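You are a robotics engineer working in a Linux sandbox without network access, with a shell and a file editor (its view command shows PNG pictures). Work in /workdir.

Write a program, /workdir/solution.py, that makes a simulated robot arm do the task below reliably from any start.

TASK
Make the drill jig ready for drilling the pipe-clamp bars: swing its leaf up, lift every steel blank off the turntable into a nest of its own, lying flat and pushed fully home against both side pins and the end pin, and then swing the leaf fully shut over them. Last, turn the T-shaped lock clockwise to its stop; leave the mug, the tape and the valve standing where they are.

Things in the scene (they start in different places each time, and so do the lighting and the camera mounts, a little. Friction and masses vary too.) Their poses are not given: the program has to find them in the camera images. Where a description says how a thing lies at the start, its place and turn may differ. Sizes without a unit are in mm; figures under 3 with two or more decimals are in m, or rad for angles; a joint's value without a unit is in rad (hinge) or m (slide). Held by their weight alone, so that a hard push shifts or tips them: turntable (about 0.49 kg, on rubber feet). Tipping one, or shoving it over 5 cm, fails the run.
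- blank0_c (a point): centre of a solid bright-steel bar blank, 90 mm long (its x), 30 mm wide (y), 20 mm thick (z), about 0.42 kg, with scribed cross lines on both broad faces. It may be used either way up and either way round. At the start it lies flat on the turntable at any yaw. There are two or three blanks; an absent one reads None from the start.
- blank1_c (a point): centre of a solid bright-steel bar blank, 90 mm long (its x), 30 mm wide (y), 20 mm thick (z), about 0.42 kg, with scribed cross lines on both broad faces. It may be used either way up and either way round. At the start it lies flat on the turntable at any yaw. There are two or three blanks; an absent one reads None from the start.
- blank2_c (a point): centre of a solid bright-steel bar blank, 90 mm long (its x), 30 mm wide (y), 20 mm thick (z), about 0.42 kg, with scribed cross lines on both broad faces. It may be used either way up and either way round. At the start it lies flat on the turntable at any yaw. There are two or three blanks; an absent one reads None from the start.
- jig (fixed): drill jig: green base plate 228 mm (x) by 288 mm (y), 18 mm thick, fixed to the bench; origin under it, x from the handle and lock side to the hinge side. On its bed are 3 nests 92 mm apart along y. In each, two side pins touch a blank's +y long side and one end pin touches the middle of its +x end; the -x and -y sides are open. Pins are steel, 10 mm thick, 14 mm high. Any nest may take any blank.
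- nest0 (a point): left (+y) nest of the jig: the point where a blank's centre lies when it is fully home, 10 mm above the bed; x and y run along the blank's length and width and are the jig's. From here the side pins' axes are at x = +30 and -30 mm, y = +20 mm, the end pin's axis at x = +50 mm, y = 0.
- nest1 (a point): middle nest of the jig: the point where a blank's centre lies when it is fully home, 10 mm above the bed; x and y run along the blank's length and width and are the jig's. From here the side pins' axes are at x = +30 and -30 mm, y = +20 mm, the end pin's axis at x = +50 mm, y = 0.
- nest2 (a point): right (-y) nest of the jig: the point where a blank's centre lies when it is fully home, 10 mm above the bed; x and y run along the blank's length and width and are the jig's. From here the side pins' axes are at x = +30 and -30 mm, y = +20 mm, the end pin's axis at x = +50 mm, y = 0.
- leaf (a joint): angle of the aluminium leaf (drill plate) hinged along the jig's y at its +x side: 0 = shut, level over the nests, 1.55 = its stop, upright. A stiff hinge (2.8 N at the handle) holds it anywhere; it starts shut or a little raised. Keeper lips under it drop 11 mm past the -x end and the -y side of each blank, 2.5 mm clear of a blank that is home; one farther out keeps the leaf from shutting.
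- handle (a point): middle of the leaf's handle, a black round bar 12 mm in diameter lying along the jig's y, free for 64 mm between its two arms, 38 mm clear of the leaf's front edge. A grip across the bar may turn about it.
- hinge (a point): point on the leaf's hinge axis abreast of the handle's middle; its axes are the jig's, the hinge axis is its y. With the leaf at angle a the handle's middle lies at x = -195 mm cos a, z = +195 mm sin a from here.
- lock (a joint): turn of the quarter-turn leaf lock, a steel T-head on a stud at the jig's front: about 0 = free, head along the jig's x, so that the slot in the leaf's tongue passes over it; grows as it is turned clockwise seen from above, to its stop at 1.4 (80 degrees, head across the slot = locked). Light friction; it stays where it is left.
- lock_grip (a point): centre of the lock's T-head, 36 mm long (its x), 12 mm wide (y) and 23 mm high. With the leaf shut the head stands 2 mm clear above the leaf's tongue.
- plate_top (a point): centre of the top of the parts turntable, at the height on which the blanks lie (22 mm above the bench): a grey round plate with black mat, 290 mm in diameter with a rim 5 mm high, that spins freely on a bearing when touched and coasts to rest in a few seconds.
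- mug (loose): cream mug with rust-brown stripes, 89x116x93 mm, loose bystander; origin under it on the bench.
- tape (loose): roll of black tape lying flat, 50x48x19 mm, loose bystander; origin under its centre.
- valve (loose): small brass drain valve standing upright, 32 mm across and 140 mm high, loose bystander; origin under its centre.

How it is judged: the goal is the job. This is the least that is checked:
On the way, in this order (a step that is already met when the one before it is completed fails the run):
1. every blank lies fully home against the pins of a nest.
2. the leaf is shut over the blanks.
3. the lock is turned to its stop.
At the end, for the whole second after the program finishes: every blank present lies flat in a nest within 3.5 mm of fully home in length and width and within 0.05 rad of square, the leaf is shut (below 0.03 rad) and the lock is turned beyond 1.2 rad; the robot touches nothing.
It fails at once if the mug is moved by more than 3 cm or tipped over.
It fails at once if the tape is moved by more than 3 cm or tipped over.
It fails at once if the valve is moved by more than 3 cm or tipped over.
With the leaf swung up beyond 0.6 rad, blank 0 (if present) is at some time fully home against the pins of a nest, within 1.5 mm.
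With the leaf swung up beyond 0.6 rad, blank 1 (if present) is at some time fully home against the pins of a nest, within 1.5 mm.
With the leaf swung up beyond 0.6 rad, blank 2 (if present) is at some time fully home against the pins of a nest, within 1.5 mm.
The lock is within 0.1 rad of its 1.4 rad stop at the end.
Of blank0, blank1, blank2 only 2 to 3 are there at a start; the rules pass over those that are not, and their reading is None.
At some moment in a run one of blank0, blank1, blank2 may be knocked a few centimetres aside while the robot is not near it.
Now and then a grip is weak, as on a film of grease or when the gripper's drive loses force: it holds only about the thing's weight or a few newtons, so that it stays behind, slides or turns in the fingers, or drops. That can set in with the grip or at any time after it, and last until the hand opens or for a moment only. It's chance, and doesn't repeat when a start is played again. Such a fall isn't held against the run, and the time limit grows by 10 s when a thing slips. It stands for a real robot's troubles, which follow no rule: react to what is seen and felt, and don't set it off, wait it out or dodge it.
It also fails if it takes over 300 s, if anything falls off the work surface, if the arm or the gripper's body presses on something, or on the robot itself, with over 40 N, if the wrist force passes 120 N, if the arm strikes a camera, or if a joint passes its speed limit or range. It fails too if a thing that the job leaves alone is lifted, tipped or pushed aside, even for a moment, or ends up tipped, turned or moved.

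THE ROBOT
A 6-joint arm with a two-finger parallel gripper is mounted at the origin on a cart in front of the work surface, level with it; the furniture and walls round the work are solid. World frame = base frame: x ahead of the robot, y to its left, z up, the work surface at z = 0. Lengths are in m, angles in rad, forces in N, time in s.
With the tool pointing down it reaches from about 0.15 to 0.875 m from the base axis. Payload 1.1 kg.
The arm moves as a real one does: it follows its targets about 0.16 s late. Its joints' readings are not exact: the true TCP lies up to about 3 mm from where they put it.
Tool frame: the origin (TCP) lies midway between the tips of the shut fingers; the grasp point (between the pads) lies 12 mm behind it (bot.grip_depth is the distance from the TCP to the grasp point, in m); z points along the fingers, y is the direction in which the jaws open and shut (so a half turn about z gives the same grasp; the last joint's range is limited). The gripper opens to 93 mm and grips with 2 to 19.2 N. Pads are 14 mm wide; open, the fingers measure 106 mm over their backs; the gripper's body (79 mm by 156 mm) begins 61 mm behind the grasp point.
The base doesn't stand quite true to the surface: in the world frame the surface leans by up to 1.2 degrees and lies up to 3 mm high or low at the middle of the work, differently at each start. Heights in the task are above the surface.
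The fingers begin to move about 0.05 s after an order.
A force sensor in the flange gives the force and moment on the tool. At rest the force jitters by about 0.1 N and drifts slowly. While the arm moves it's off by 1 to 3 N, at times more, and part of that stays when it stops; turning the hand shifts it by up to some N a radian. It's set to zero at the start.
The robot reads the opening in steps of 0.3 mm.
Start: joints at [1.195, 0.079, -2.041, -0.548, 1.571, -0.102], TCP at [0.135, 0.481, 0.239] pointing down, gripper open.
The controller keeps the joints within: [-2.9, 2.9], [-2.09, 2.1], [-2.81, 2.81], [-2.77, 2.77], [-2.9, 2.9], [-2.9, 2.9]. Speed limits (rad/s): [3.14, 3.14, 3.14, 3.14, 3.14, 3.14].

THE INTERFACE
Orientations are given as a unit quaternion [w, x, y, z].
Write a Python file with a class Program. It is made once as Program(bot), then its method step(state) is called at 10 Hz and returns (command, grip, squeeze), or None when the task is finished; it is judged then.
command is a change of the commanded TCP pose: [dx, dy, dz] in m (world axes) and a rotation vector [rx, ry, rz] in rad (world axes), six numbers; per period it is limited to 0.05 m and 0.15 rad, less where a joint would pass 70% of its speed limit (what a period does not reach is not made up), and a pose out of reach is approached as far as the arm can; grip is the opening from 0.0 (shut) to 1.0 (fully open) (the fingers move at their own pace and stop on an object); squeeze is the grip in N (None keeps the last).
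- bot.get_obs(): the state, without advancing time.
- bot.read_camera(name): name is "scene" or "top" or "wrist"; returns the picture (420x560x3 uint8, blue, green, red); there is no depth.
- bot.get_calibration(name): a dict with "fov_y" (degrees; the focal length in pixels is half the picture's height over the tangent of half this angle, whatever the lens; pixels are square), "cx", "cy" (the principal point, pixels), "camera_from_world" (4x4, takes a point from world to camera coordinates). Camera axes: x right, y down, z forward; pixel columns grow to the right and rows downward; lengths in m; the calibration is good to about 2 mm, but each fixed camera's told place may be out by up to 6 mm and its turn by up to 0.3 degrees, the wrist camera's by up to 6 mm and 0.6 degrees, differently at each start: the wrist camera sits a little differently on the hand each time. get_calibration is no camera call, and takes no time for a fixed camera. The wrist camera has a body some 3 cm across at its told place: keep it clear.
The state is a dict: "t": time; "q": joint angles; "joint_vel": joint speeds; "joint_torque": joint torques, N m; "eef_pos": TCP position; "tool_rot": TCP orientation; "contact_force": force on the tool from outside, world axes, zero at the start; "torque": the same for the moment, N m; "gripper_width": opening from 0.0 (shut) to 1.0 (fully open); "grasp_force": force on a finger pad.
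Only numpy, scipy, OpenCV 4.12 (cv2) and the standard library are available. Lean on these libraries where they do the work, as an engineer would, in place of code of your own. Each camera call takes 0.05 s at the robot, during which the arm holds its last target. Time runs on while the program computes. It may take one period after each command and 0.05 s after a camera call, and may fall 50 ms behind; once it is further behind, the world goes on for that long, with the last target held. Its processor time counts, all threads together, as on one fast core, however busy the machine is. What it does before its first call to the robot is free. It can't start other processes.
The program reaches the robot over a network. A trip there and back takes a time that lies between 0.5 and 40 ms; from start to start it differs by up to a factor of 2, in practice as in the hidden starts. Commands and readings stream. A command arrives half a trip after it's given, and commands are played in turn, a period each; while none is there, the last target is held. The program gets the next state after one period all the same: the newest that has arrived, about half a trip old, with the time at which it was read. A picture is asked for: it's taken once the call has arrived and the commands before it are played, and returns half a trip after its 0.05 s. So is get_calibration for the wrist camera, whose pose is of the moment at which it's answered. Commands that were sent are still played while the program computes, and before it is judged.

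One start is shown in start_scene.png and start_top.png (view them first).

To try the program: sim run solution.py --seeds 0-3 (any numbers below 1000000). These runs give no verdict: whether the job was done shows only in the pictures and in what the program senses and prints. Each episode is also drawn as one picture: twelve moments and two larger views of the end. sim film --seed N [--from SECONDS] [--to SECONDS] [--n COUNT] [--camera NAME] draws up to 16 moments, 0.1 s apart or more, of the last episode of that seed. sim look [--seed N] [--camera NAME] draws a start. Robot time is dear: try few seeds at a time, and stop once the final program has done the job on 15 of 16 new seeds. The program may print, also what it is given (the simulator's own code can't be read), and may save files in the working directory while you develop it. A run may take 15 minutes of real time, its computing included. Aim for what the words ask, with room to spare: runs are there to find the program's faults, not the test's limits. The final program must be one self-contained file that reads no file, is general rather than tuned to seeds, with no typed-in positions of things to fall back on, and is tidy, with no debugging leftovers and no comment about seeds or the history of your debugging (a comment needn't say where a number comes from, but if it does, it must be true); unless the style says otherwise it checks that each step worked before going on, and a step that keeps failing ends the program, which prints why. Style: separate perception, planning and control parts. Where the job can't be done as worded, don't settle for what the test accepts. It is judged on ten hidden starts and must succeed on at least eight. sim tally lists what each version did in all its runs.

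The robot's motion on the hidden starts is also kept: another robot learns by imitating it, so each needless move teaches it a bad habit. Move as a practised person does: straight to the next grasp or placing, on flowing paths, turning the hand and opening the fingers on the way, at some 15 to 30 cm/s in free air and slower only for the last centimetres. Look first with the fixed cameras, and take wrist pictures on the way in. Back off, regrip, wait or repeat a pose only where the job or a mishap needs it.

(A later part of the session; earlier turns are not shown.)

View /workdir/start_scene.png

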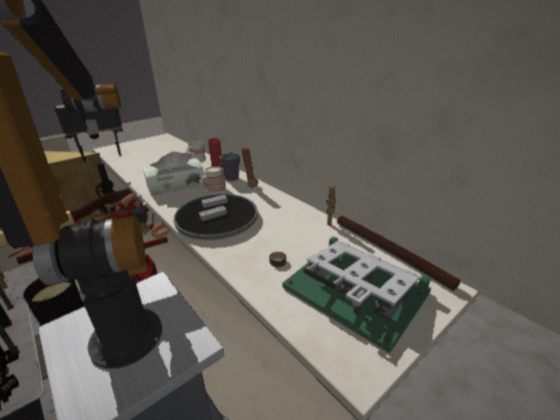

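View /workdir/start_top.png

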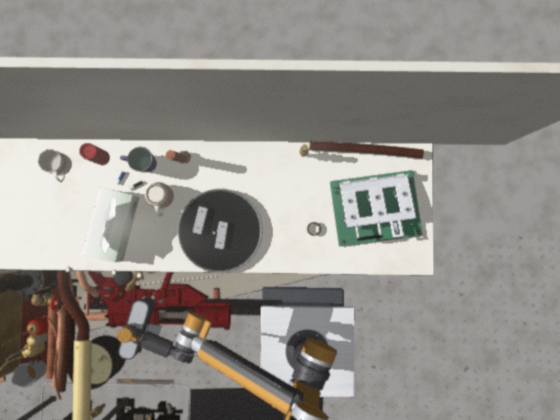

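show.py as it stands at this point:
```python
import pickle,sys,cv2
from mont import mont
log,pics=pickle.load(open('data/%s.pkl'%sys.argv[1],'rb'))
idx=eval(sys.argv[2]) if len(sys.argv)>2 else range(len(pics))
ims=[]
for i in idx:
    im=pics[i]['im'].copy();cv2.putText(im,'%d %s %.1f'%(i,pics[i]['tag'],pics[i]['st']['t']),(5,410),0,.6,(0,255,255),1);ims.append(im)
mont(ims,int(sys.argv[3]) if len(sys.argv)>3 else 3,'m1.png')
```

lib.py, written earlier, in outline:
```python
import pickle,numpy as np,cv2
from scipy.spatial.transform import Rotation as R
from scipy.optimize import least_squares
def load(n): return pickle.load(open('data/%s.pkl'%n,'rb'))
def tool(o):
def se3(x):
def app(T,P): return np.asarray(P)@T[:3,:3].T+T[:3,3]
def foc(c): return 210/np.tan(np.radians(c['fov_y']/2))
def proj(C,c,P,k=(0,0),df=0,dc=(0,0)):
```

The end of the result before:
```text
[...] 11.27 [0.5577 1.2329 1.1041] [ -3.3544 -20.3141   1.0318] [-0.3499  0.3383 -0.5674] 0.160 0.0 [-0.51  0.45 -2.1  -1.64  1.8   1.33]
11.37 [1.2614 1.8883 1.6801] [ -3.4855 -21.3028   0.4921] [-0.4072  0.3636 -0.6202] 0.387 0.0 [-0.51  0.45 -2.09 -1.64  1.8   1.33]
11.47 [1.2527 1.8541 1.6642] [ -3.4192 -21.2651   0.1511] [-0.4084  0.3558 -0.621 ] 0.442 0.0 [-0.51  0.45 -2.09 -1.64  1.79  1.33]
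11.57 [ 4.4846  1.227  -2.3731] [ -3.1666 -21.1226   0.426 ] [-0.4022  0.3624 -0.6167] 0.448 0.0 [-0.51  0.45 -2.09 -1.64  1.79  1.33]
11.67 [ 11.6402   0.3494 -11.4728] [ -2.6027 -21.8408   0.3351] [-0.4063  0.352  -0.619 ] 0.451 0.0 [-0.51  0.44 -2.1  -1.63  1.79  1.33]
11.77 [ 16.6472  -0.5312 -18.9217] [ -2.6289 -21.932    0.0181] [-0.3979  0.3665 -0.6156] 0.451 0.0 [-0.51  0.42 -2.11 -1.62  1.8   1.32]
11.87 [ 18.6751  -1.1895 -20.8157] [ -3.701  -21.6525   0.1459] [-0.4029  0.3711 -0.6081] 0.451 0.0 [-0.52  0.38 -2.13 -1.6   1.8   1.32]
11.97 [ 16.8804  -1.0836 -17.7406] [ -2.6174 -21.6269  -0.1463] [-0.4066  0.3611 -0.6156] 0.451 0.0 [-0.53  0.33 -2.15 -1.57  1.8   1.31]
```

```bash
cd /workdir; python3 show.py survey1 "[2,5,6,7,8,9,10,11,12,13,14,15]"; cp m1.png m2.png;python3 show.py survey1 "range(16,30)"
```

View /workdir/m2.png

View /workdir/m1.png

View /workdir/pics/film_3_0.png

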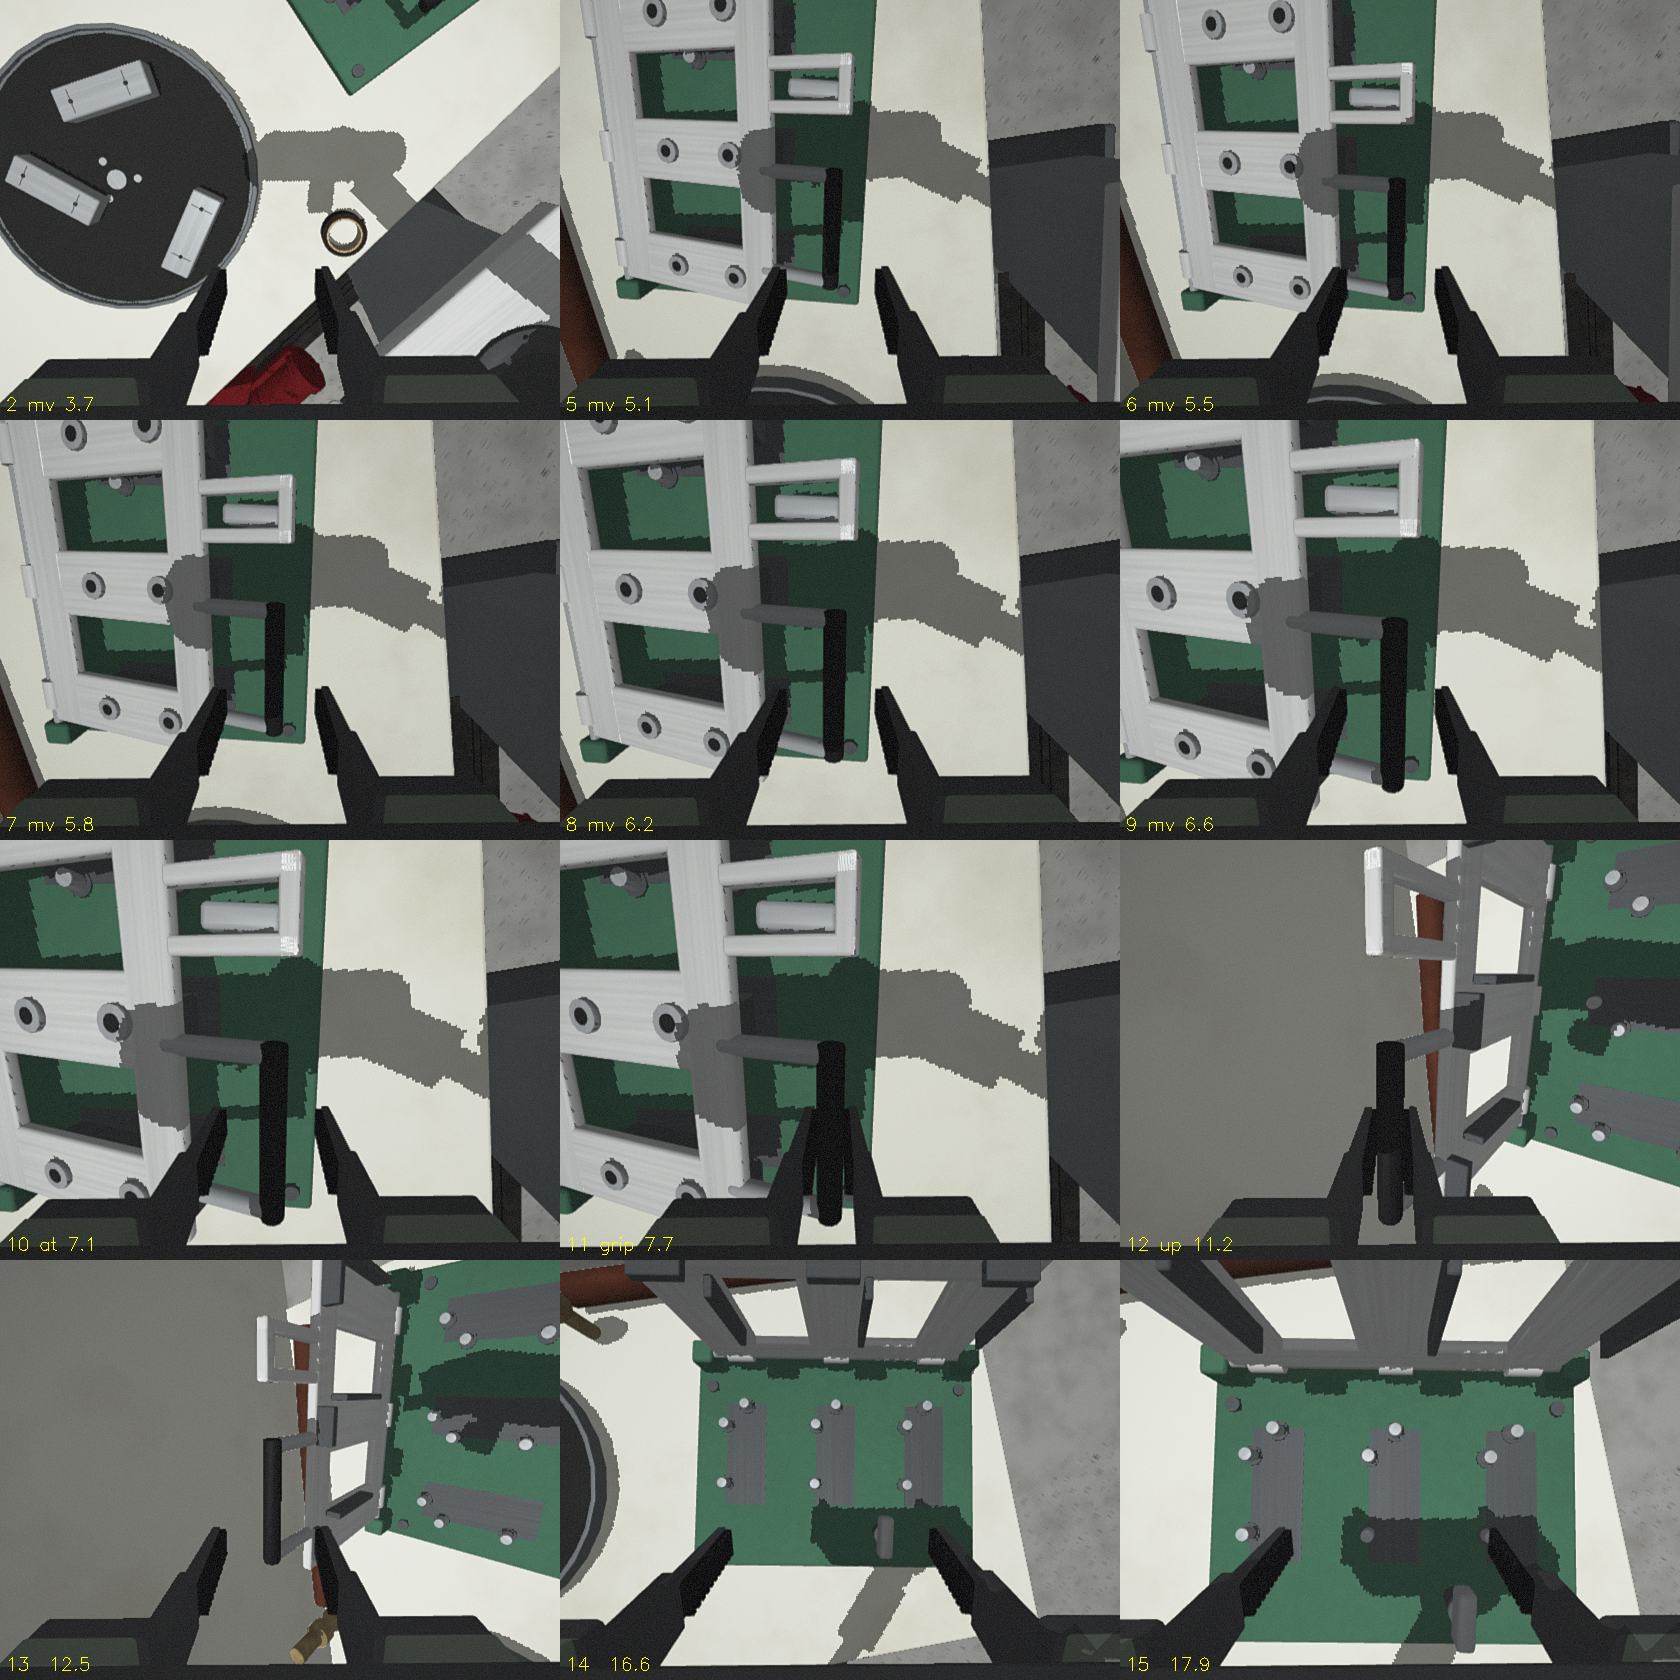

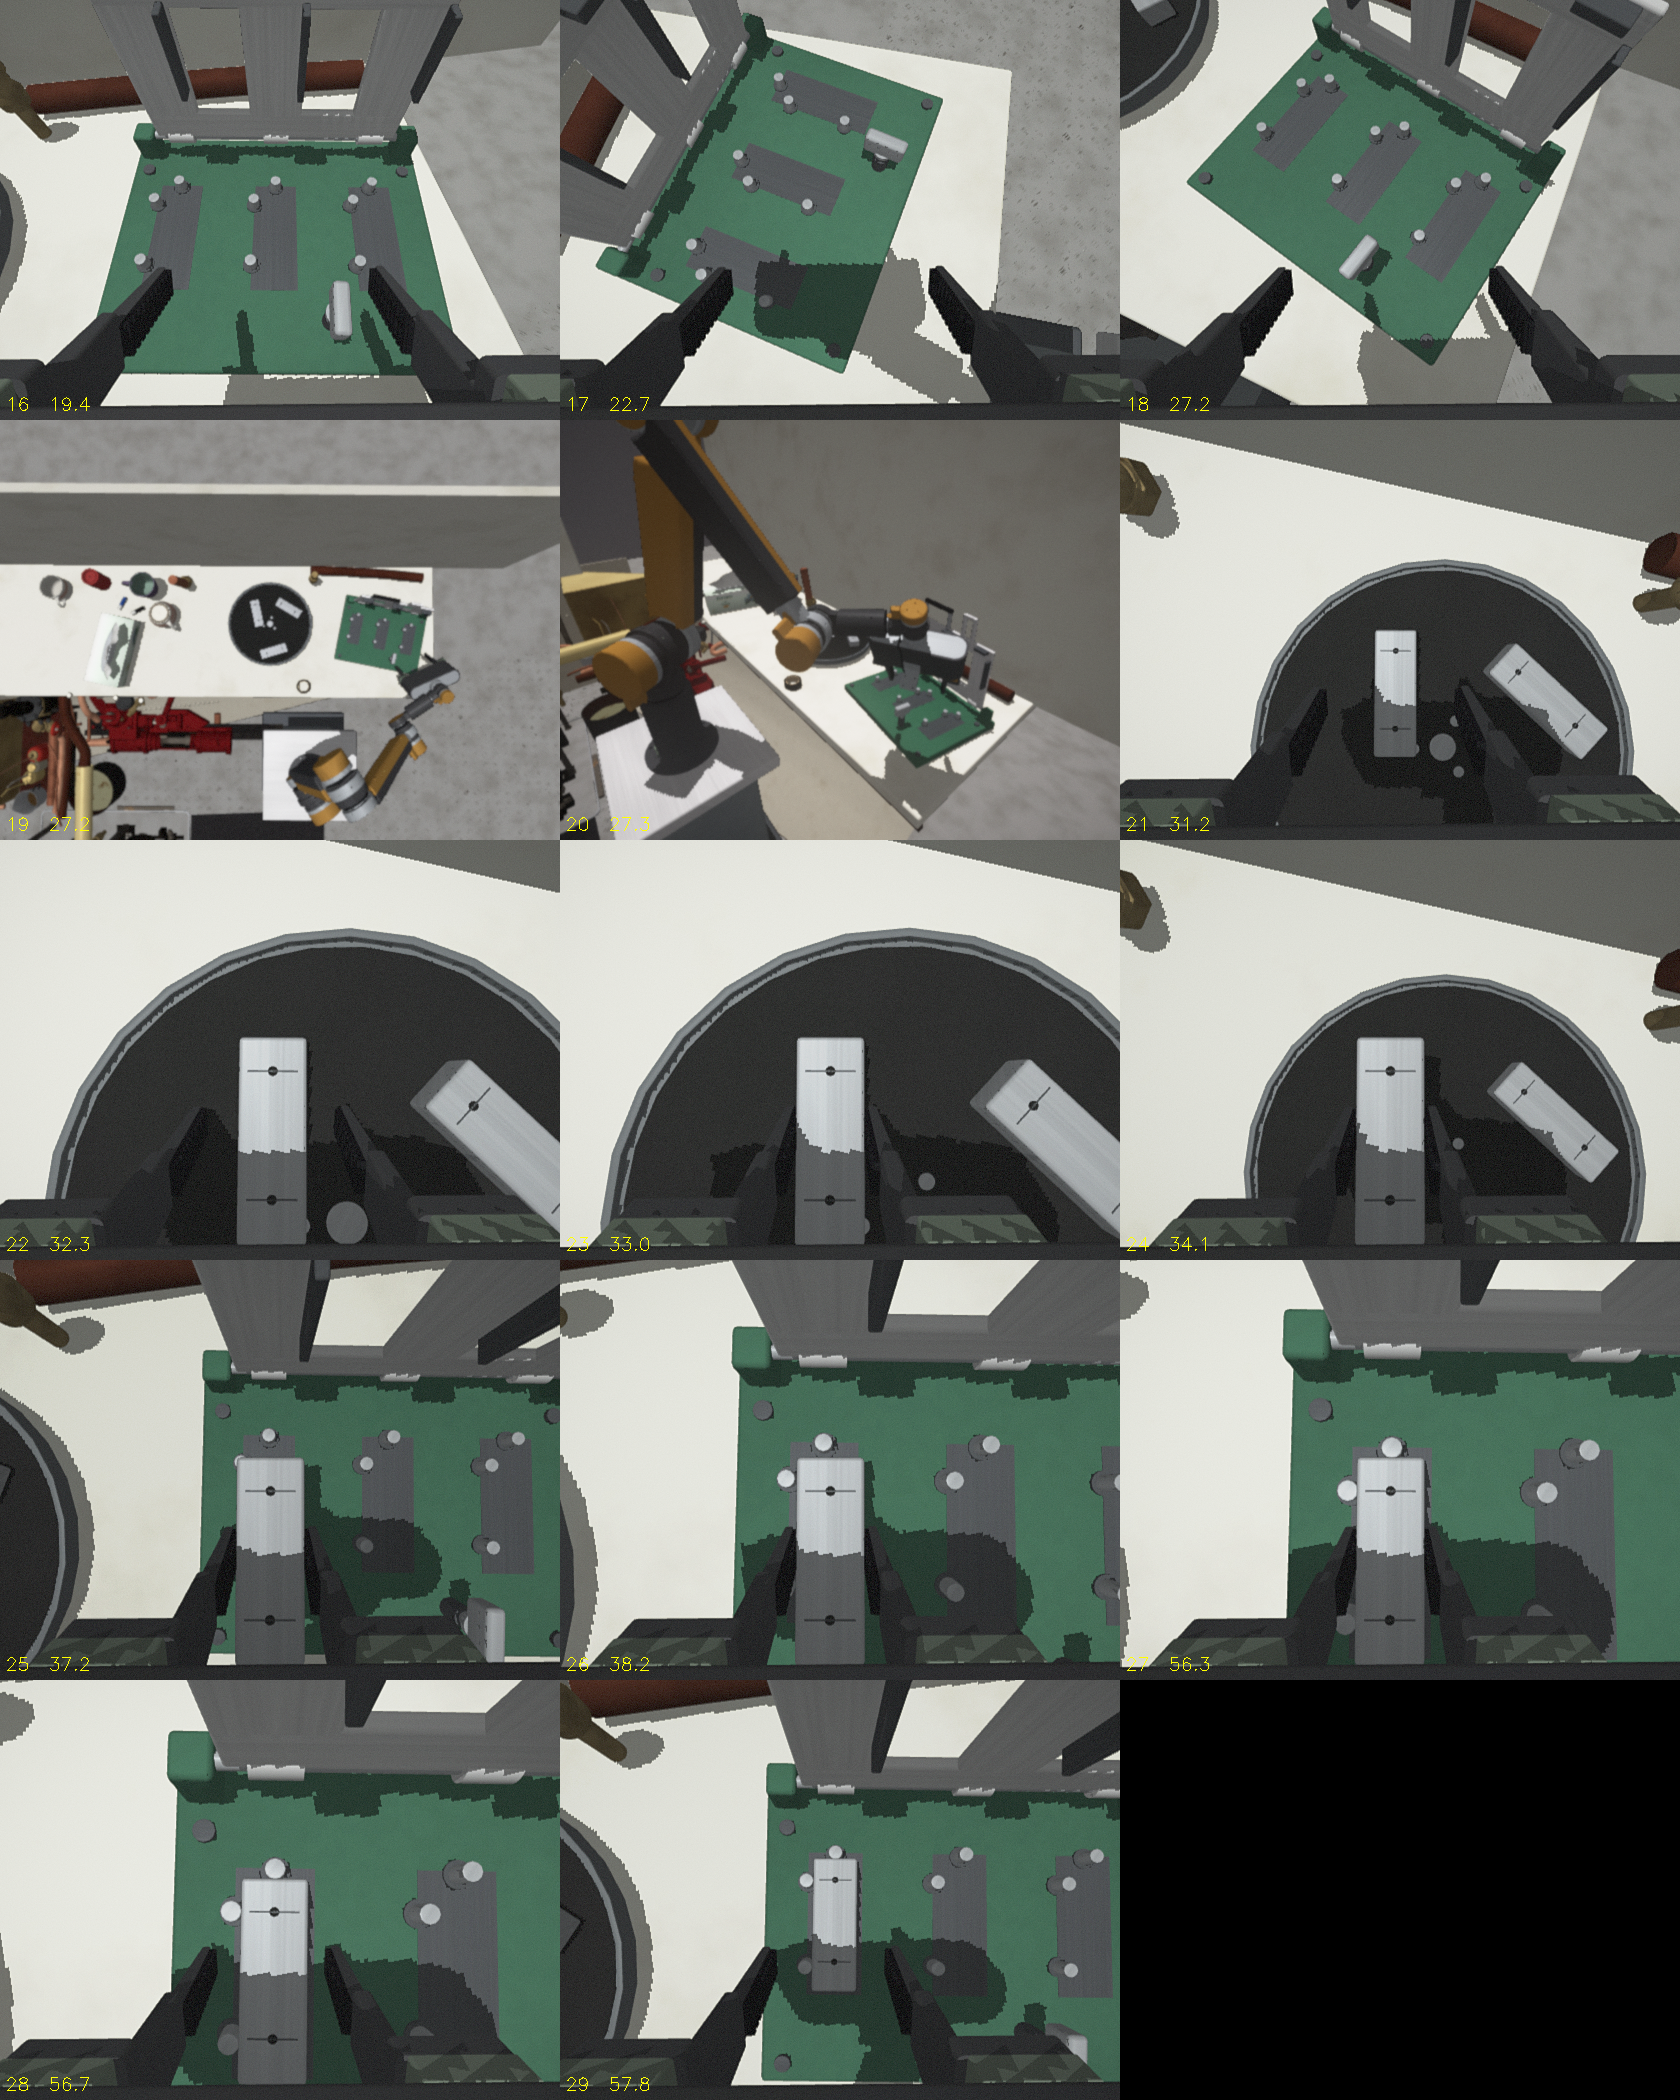

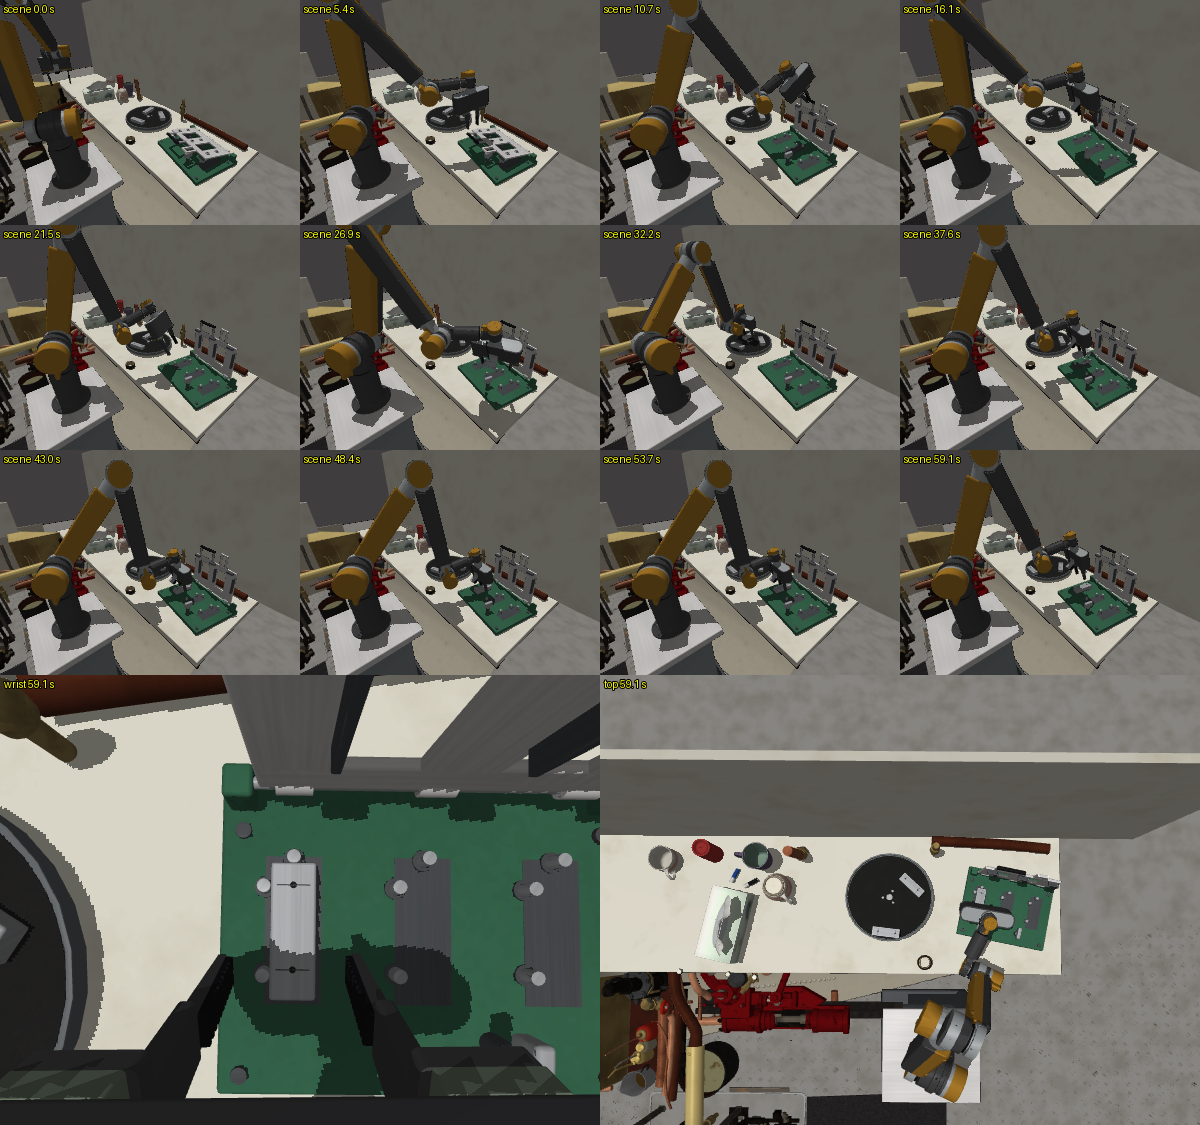

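```bash
cd /workdir; cat > ik.py <<'E'
from lib import *
def ik(p,r):
    Rm=r.as_matrix();z=Rm[:,2];w=p-.2012*z
    q1=np.arctan2(w[1],w[0])-np.arcsin(.0512/np.hypot(w[0],w[1]))
    M=R.from_euler('z',-q1).as_matrix()@Rm@np.array([[0,-1,0],[0,0,-1],[1,0,0.]]).T
    b,q5,q6=R.from_matrix(M).as_euler('YZY')
    w=R.from_euler('z',-q1).apply(w);x=w[0]-.148*np.sin(b);h=w[2]-.2402-.148*np.cos(b)
    q3=-np.arccos((x*x+h*h-.3953**2-.373**2)/(2*.3953*.373))
    q2=np.arctan2(x,h)-np.arctan2(.373*np.sin(-q3),.3953+.373*np.cos(q3))
    return np.array([q1,q2,q3,b-q2+q3,q5,-q6])
E
python3 - <<'E'
from ik import *
log,pics=load('survey1')
L=R.from_euler('ZYX',[-0.1822,0.2467,0.0214]);o=np.array([.4912,-.2445,.0712]);J=R.from_euler('ZYX',[-0.1822,0.004,0.0208])
H=o+L.apply([.093,.045,-.008])
for l in log:
    if 7.2<l['t']<11.3:
        T=tool(l);g=J.inv().apply(app(T,[0,0,-.015])-H);qc=ik(l['pc'],R.from_quat(l['rc'],scalar_first=True))
        print('%.2f r %.1f a %.3f y %.1f'%(l['t'],np.hypot(g[0],g[2])*1e3,np.arctan2(g[2],-g[0]),g[1]*1e3),J.inv().apply(l['contact_force']-[-3.25,-20.7,0]).round(1),(l['q']-qc).round(3),l['joint_vel'].round(2),l['joint_torque'].round(1))
E
```

```text
7.23 r 195.0 a 0.247 y 0.7 [ 0. -0. -0.] [ 0.003 -0.003 -0.     0.002 -0.002  0.003] [0. 0. 0. 0. 0. 0.] [ 1.3 -8.1  3.7 -1.9 -0.1  0.1]
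7.33 r 195.1 a 0.247 y 0.7 [-0.1 -0.1 -0.2] [ 0.003 -0.003 -0.     0.002 -0.002  0.003] [-0.  0.  0.  0. -0.  0.] [ 1.3 -8.1  3.7 -1.9 -0.1  0.1]
7.43 r 196.2 a 0.240 y 0.6 [-1.1 -2.  -0.9] [ 0.003 -0.002 -0.002  0.003 -0.005  0.003] [-0.    0.   -0.   -0.01  0.01  0.  ] [ 1.3 -8.9  5.3 -2.1  0.4  0. ]
7.53 r 196.2 a 0.241 y 0.6 [-1.3 -1.9 -0.7] [ 0.003 -0.002 -0.002  0.003 -0.005  0.003] [ 0. -0.  0.  0.  0.  0.] [ 1.3 -8.9  5.3 -2.1  0.4  0. ]
7.63 r 196.2 a 0.241 y 0.6 [-1.2 -2.  -0.5] [ 0.003 -0.002 -0.002  0.003 -0.005  0.003] [-0.  0. -0.  0. -0. -0.] [ 1.3 -8.9  5.3 -2.1  0.4  0. ]
7.80 r 196.2 a 0.241 y 0.6 [-1.1 -1.8 -0.7] [ 0.003 -0.    -0.002  0.003 -0.006  0.003] [-0.  0.  0. -0. -0. -0.] [ 1.2 -9.4  5.3 -2.2  0.4  0. ]
7.90 r 196.2 a 0.240 y 0.7 [-1.5 -2.1 -0.8] [ 0.003  0.005 -0.001  0.003 -0.008  0.004] [-0.  0.  0. -0.  0. -0.] [  0.9 -13.6   5.5  -2.3   0.6  -0. ]
8.00 r 196.1 a 0.243 y 0.7 [-1.3 -4.4 -5. ] [ 0.004  0.012 -0.     0.004 -0.011  0.004] [-0.   -0.04 -0.    0.    0.01  0.  ] [  0.3 -17.6   5.6  -2.6   1.   -0.1]
8.10 r 196.2 a 0.258 y 0.7 [-4.  -3.7 -3.8] [ 0.005  0.017 -0.     0.005 -0.013  0.004] [-0.01 -0.09 -0.01  0.01  0.04 -0.01] [  0.6 -16.8   6.2  -3.    1.2  -0.1]
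8.20 r 196.2 a 0.279 y 0.8 [-5.3 -4.1 -4. ] [ 0.005  0.02  -0.001  0.006 -0.015  0.004] [-0.01 -0.11 -0.01 -0.01  0.05 -0.  ] [  0.5 -16.5   6.5  -3.2   1.2  -0.1]
8.30 r 196.3 a 0.306 y 0.8 [-4.6 -4.2 -4.5] [ 0.005  0.023 -0.003  0.007 -0.017  0.003] [-0.01 -0.13 -0.01 -0.02  0.05 -0.  ] [  0.6 -16.2   7.   -3.3   1.2  -0.1]
8.40 r 196.4 a 0.338 y 0.8 [-7.  -3.9 -2.4] [ 0.004  0.024 -0.005  0.008 -0.019  0.002] [-0.01 -0.14  0.   -0.01  0.05 -0.  ] [  0.7 -15.9   7.7  -3.5   1.3  -0.1]
8.50 r 196.6 a 0.375 y 0.9 [-6.4 -3.8 -3.3] [ 0.004  0.025 -0.008  0.009 -0.021  0.001] [-0.01 -0.15  0.   -0.03  0.07 -0.  ] [  0.9 -15.3   9.1  -3.4   1.4   0. ]
8.60 r 196.9 a 0.415 y 0.9 [-7.6 -5.  -2.8] [ 0.003  0.023 -0.013  0.01  -0.023 -0.001] [-0.01 -0.15  0.02 -0.02  0.07  0.01] [  1.1 -14.8  10.3  -3.4   1.5   0.1]
8.70 r 197.1 a 0.459 y 1.0 [-12.9  -4.1   0.8] [ 0.002  0.021 -0.017  0.013 -0.025 -0.002] [-0.   -0.14  0.03 -0.03  0.07  0.02] [  1.4 -13.7  11.8  -3.7   1.7   0.1]
8.80 r 197.4 a 0.505 y 1.0 [-19.7  -2.    4.6] [ 0.001  0.017 -0.023  0.017 -0.027 -0.004] [-0.   -0.13  0.04 -0.04  0.08  0.03] [  1.8 -11.9  13.7  -4.    1.9   0.1]
8.90 r 197.6 a 0.555 y 1.0 [-27.2  -1.1   9.8] [-0.001  0.011 -0.029  0.02  -0.028 -0.005] [-0.   -0.11  0.07 -0.07  0.11  0.04] [ 3.1 -9.5 15.7 -4.1  1.9  0.1]
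9.00 r 197.2 a 0.616 y 1.0 [-28.7   1.5  13.8] [-0.002  0.004 -0.033  0.023 -0.025 -0.007] [ 0.01 -0.08  0.11 -0.1   0.12  0.05] [ 3.6 -7.9 15.2 -3.7  1.4  0.1]
9.10 r 196.8 a 0.682 y 1.0 [-30.7   3.5  16.4] [-0.003 -0.003 -0.035  0.026 -0.023 -0.008] [ 0.02 -0.05  0.14 -0.13  0.11  0.06] [ 3.  -6.  14.7 -3.2  1.2  0. ]
9.20 r 196.4 a 0.755 y 0.8 [-16.6  -0.    8.7] [-0.004 -0.01  -0.036  0.028 -0.021 -0.01 ] [ 0.03 -0.02  0.21 -0.2   0.13  0.03] [ 3.1 -6.2 10.6 -2.3  0.9  0.1]
9.30 r 196.5 a 0.832 y 0.8 [-11.8   0.4   5.5] [-0.005 -0.017 -0.035  0.032 -0.018 -0.011] [ 0.04  0.03  0.18 -0.16  0.09  0.07] [ 2.1 -3.3 10.1 -2.4  0.6  0.1]
9.40 r 196.5 a 0.898 y 0.7 [-10.4  -0.3   5.3] [-0.005 -0.023 -0.036  0.035 -0.017 -0.012] [ 0.04  0.08  0.18 -0.19  0.09  0.08] [ 2.1 -4.6  9.7 -2.4  0.6  0.1]
9.50 r 196.5 a 0.963 y 0.7 [-8.5  0.1  3.5] [-0.006 -0.028 -0.037  0.039 -0.016 -0.013] [ 0.04  0.11  0.19 -0.21  0.08  0.09] [ 2.1 -5.2  9.4 -2.3  0.6  0.1]
9.60 r 196.5 a 1.026 y 0.7 [-5.6 -0.9  4.2] [-0.006 -0.032 -0.038  0.041 -0.015 -0.013] [ 0.04  0.14  0.2  -0.23  0.08  0.09] [ 2.1 -5.8  9.2 -2.3  0.5  0.1]
9.70 r 196.5 a 1.087 y 0.6 [-5.8 -0.4  2.2] [-0.006 -0.036 -0.038  0.043 -0.014 -0.014] [ 0.04  0.16  0.21 -0.24  0.07  0.09] [ 2.1 -6.3  9.1 -2.3  0.5  0.1]
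9.80 r 196.5 a 1.147 y 0.6 [-5.3 -0.4  2.5] [-0.006 -0.038 -0.038  0.043 -0.013 -0.013] [ 0.04  0.18  0.21 -0.24  0.06  0.09] [ 2.1 -6.9  8.9 -2.2  0.5  0.1]
9.90 r 196.5 a 1.203 y 0.5 [-5.8 -0.5  1.7] [-0.006 -0.04  -0.038  0.043 -0.012 -0.013] [ 0.05  0.2   0.21 -0.25  0.05  0.09] [ 2.1 -7.5  8.8 -2.2  0.5  0.1]
10.00 r 196.5 a 1.257 y 0.5 [-4.8 -0.3  1. ] [-0.006 -0.04  -0.036  0.042 -0.011 -0.012] [ 0.04  0.2   0.2  -0.24  0.05  0.09] [ 2.1 -8.1  8.7 -2.2  0.5  0.1]
10.10 r 196.5 a 1.308 y 0.4 [-3.7 -0.9  2. ] [-0.005 -0.039 -0.034  0.04  -0.01  -0.011] [ 0.04  0.21  0.21 -0.24  0.04  0.08] [ 2.2 -8.5  8.7 -2.2  0.5  0.1]
10.20 r 196.2 a 1.356 y 0.4 [-4.5 -1.1  0.8] [-0.004 -0.035 -0.03   0.037 -0.009 -0.01 ] [ 0.04  0.21  0.19 -0.22  0.03  0.08] [ 2.3 -9.4  8.5 -2.2  0.6  0.1]
10.30 r 195.9 a 1.398 y 0.3 [-3.5 -2.   1.9] [-0.003 -0.031 -0.027  0.033 -0.008 -0.008] [ 0.03  0.19  0.17 -0.2   0.03  0.07] [  2.4 -10.1   8.4  -2.1   0.6   0.1]
10.40 r 195.7 a 1.435 y 0.3 [-4.  -1.6  1.4] [-0.002 -0.027 -0.022  0.028 -0.008 -0.007] [ 0.03  0.17  0.15 -0.18  0.02  0.06] [  2.6 -10.6   8.3  -2.1   0.7   0.1]
10.50 r 195.6 a 1.465 y 0.3 [-3.4 -2.4  1.8] [-0.001 -0.022 -0.018  0.022 -0.007 -0.005] [ 0.02  0.14  0.12 -0.15  0.02  0.05] [  2.8 -11.1   8.2  -2.1   0.7   0.1]
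10.60 r 195.6 a 1.489 y 0.3 [-2.8 -2.9  1.5] [-0.    -0.016 -0.012  0.016 -0.006 -0.003] [ 0.02  0.11  0.09 -0.11  0.01  0.04] [  3.  -11.5   8.1  -2.1   0.8   0.1]
10.70 r 195.6 a 1.506 y 0.3 [-2.6 -3.   1.7] [ 0.001 -0.009 -0.006  0.009 -0.005 -0.001] [ 0.01  0.07  0.06 -0.07  0.01  0.02] [  3.1 -11.9   8.   -2.1   0.8   0.1]
10.80 r 195.6 a 1.516 y 0.3 [-3.6 -3.6  1.2] [ 0.002 -0.004 -0.002  0.004 -0.005  0.001] [ 0.    0.03  0.03 -0.03  0.    0.01] [  3.3 -11.9   8.   -2.1   0.9   0.1]
10.90 r 195.6 a 1.519 y 0.3 [-3.3 -3.4  1.2] [ 0.002 -0.002 -0.     0.002 -0.005  0.002] [ 0.    0.01  0.01 -0.01  0.    0.  ] [  3.6 -11.6   8.2  -2.1   0.9   0.1]
11.00 r 195.6 a 1.520 y 0.3 [-3.2 -3.7  0.4] [ 0.002 -0.002 -0.     0.002 -0.005  0.002] [-0. -0.  0. -0.  0.  0.] [  3.8 -11.4   8.3  -2.2   1.    0.1]
11.10 r 195.6 a 1.520 y 0.3 [-3.4 -4.1  0.6] [ 0.002 -0.002 -0.     0.002 -0.005  0.002] [ 0. -0.  0. -0.  0.  0.] [  3.8 -11.4   8.3  -2.2   1.    0.1]
11.27 r 196.0 a 1.522 y 1.3 [-0.2  0.4  1. ] [ 0.002 -0.002  0.     0.001  0.     0.002] [ 0.02 -0.    0.02 -0.03  0.07 -0.  ] [  1.5 -11.5   7.4  -1.9   0.    0.1]
```

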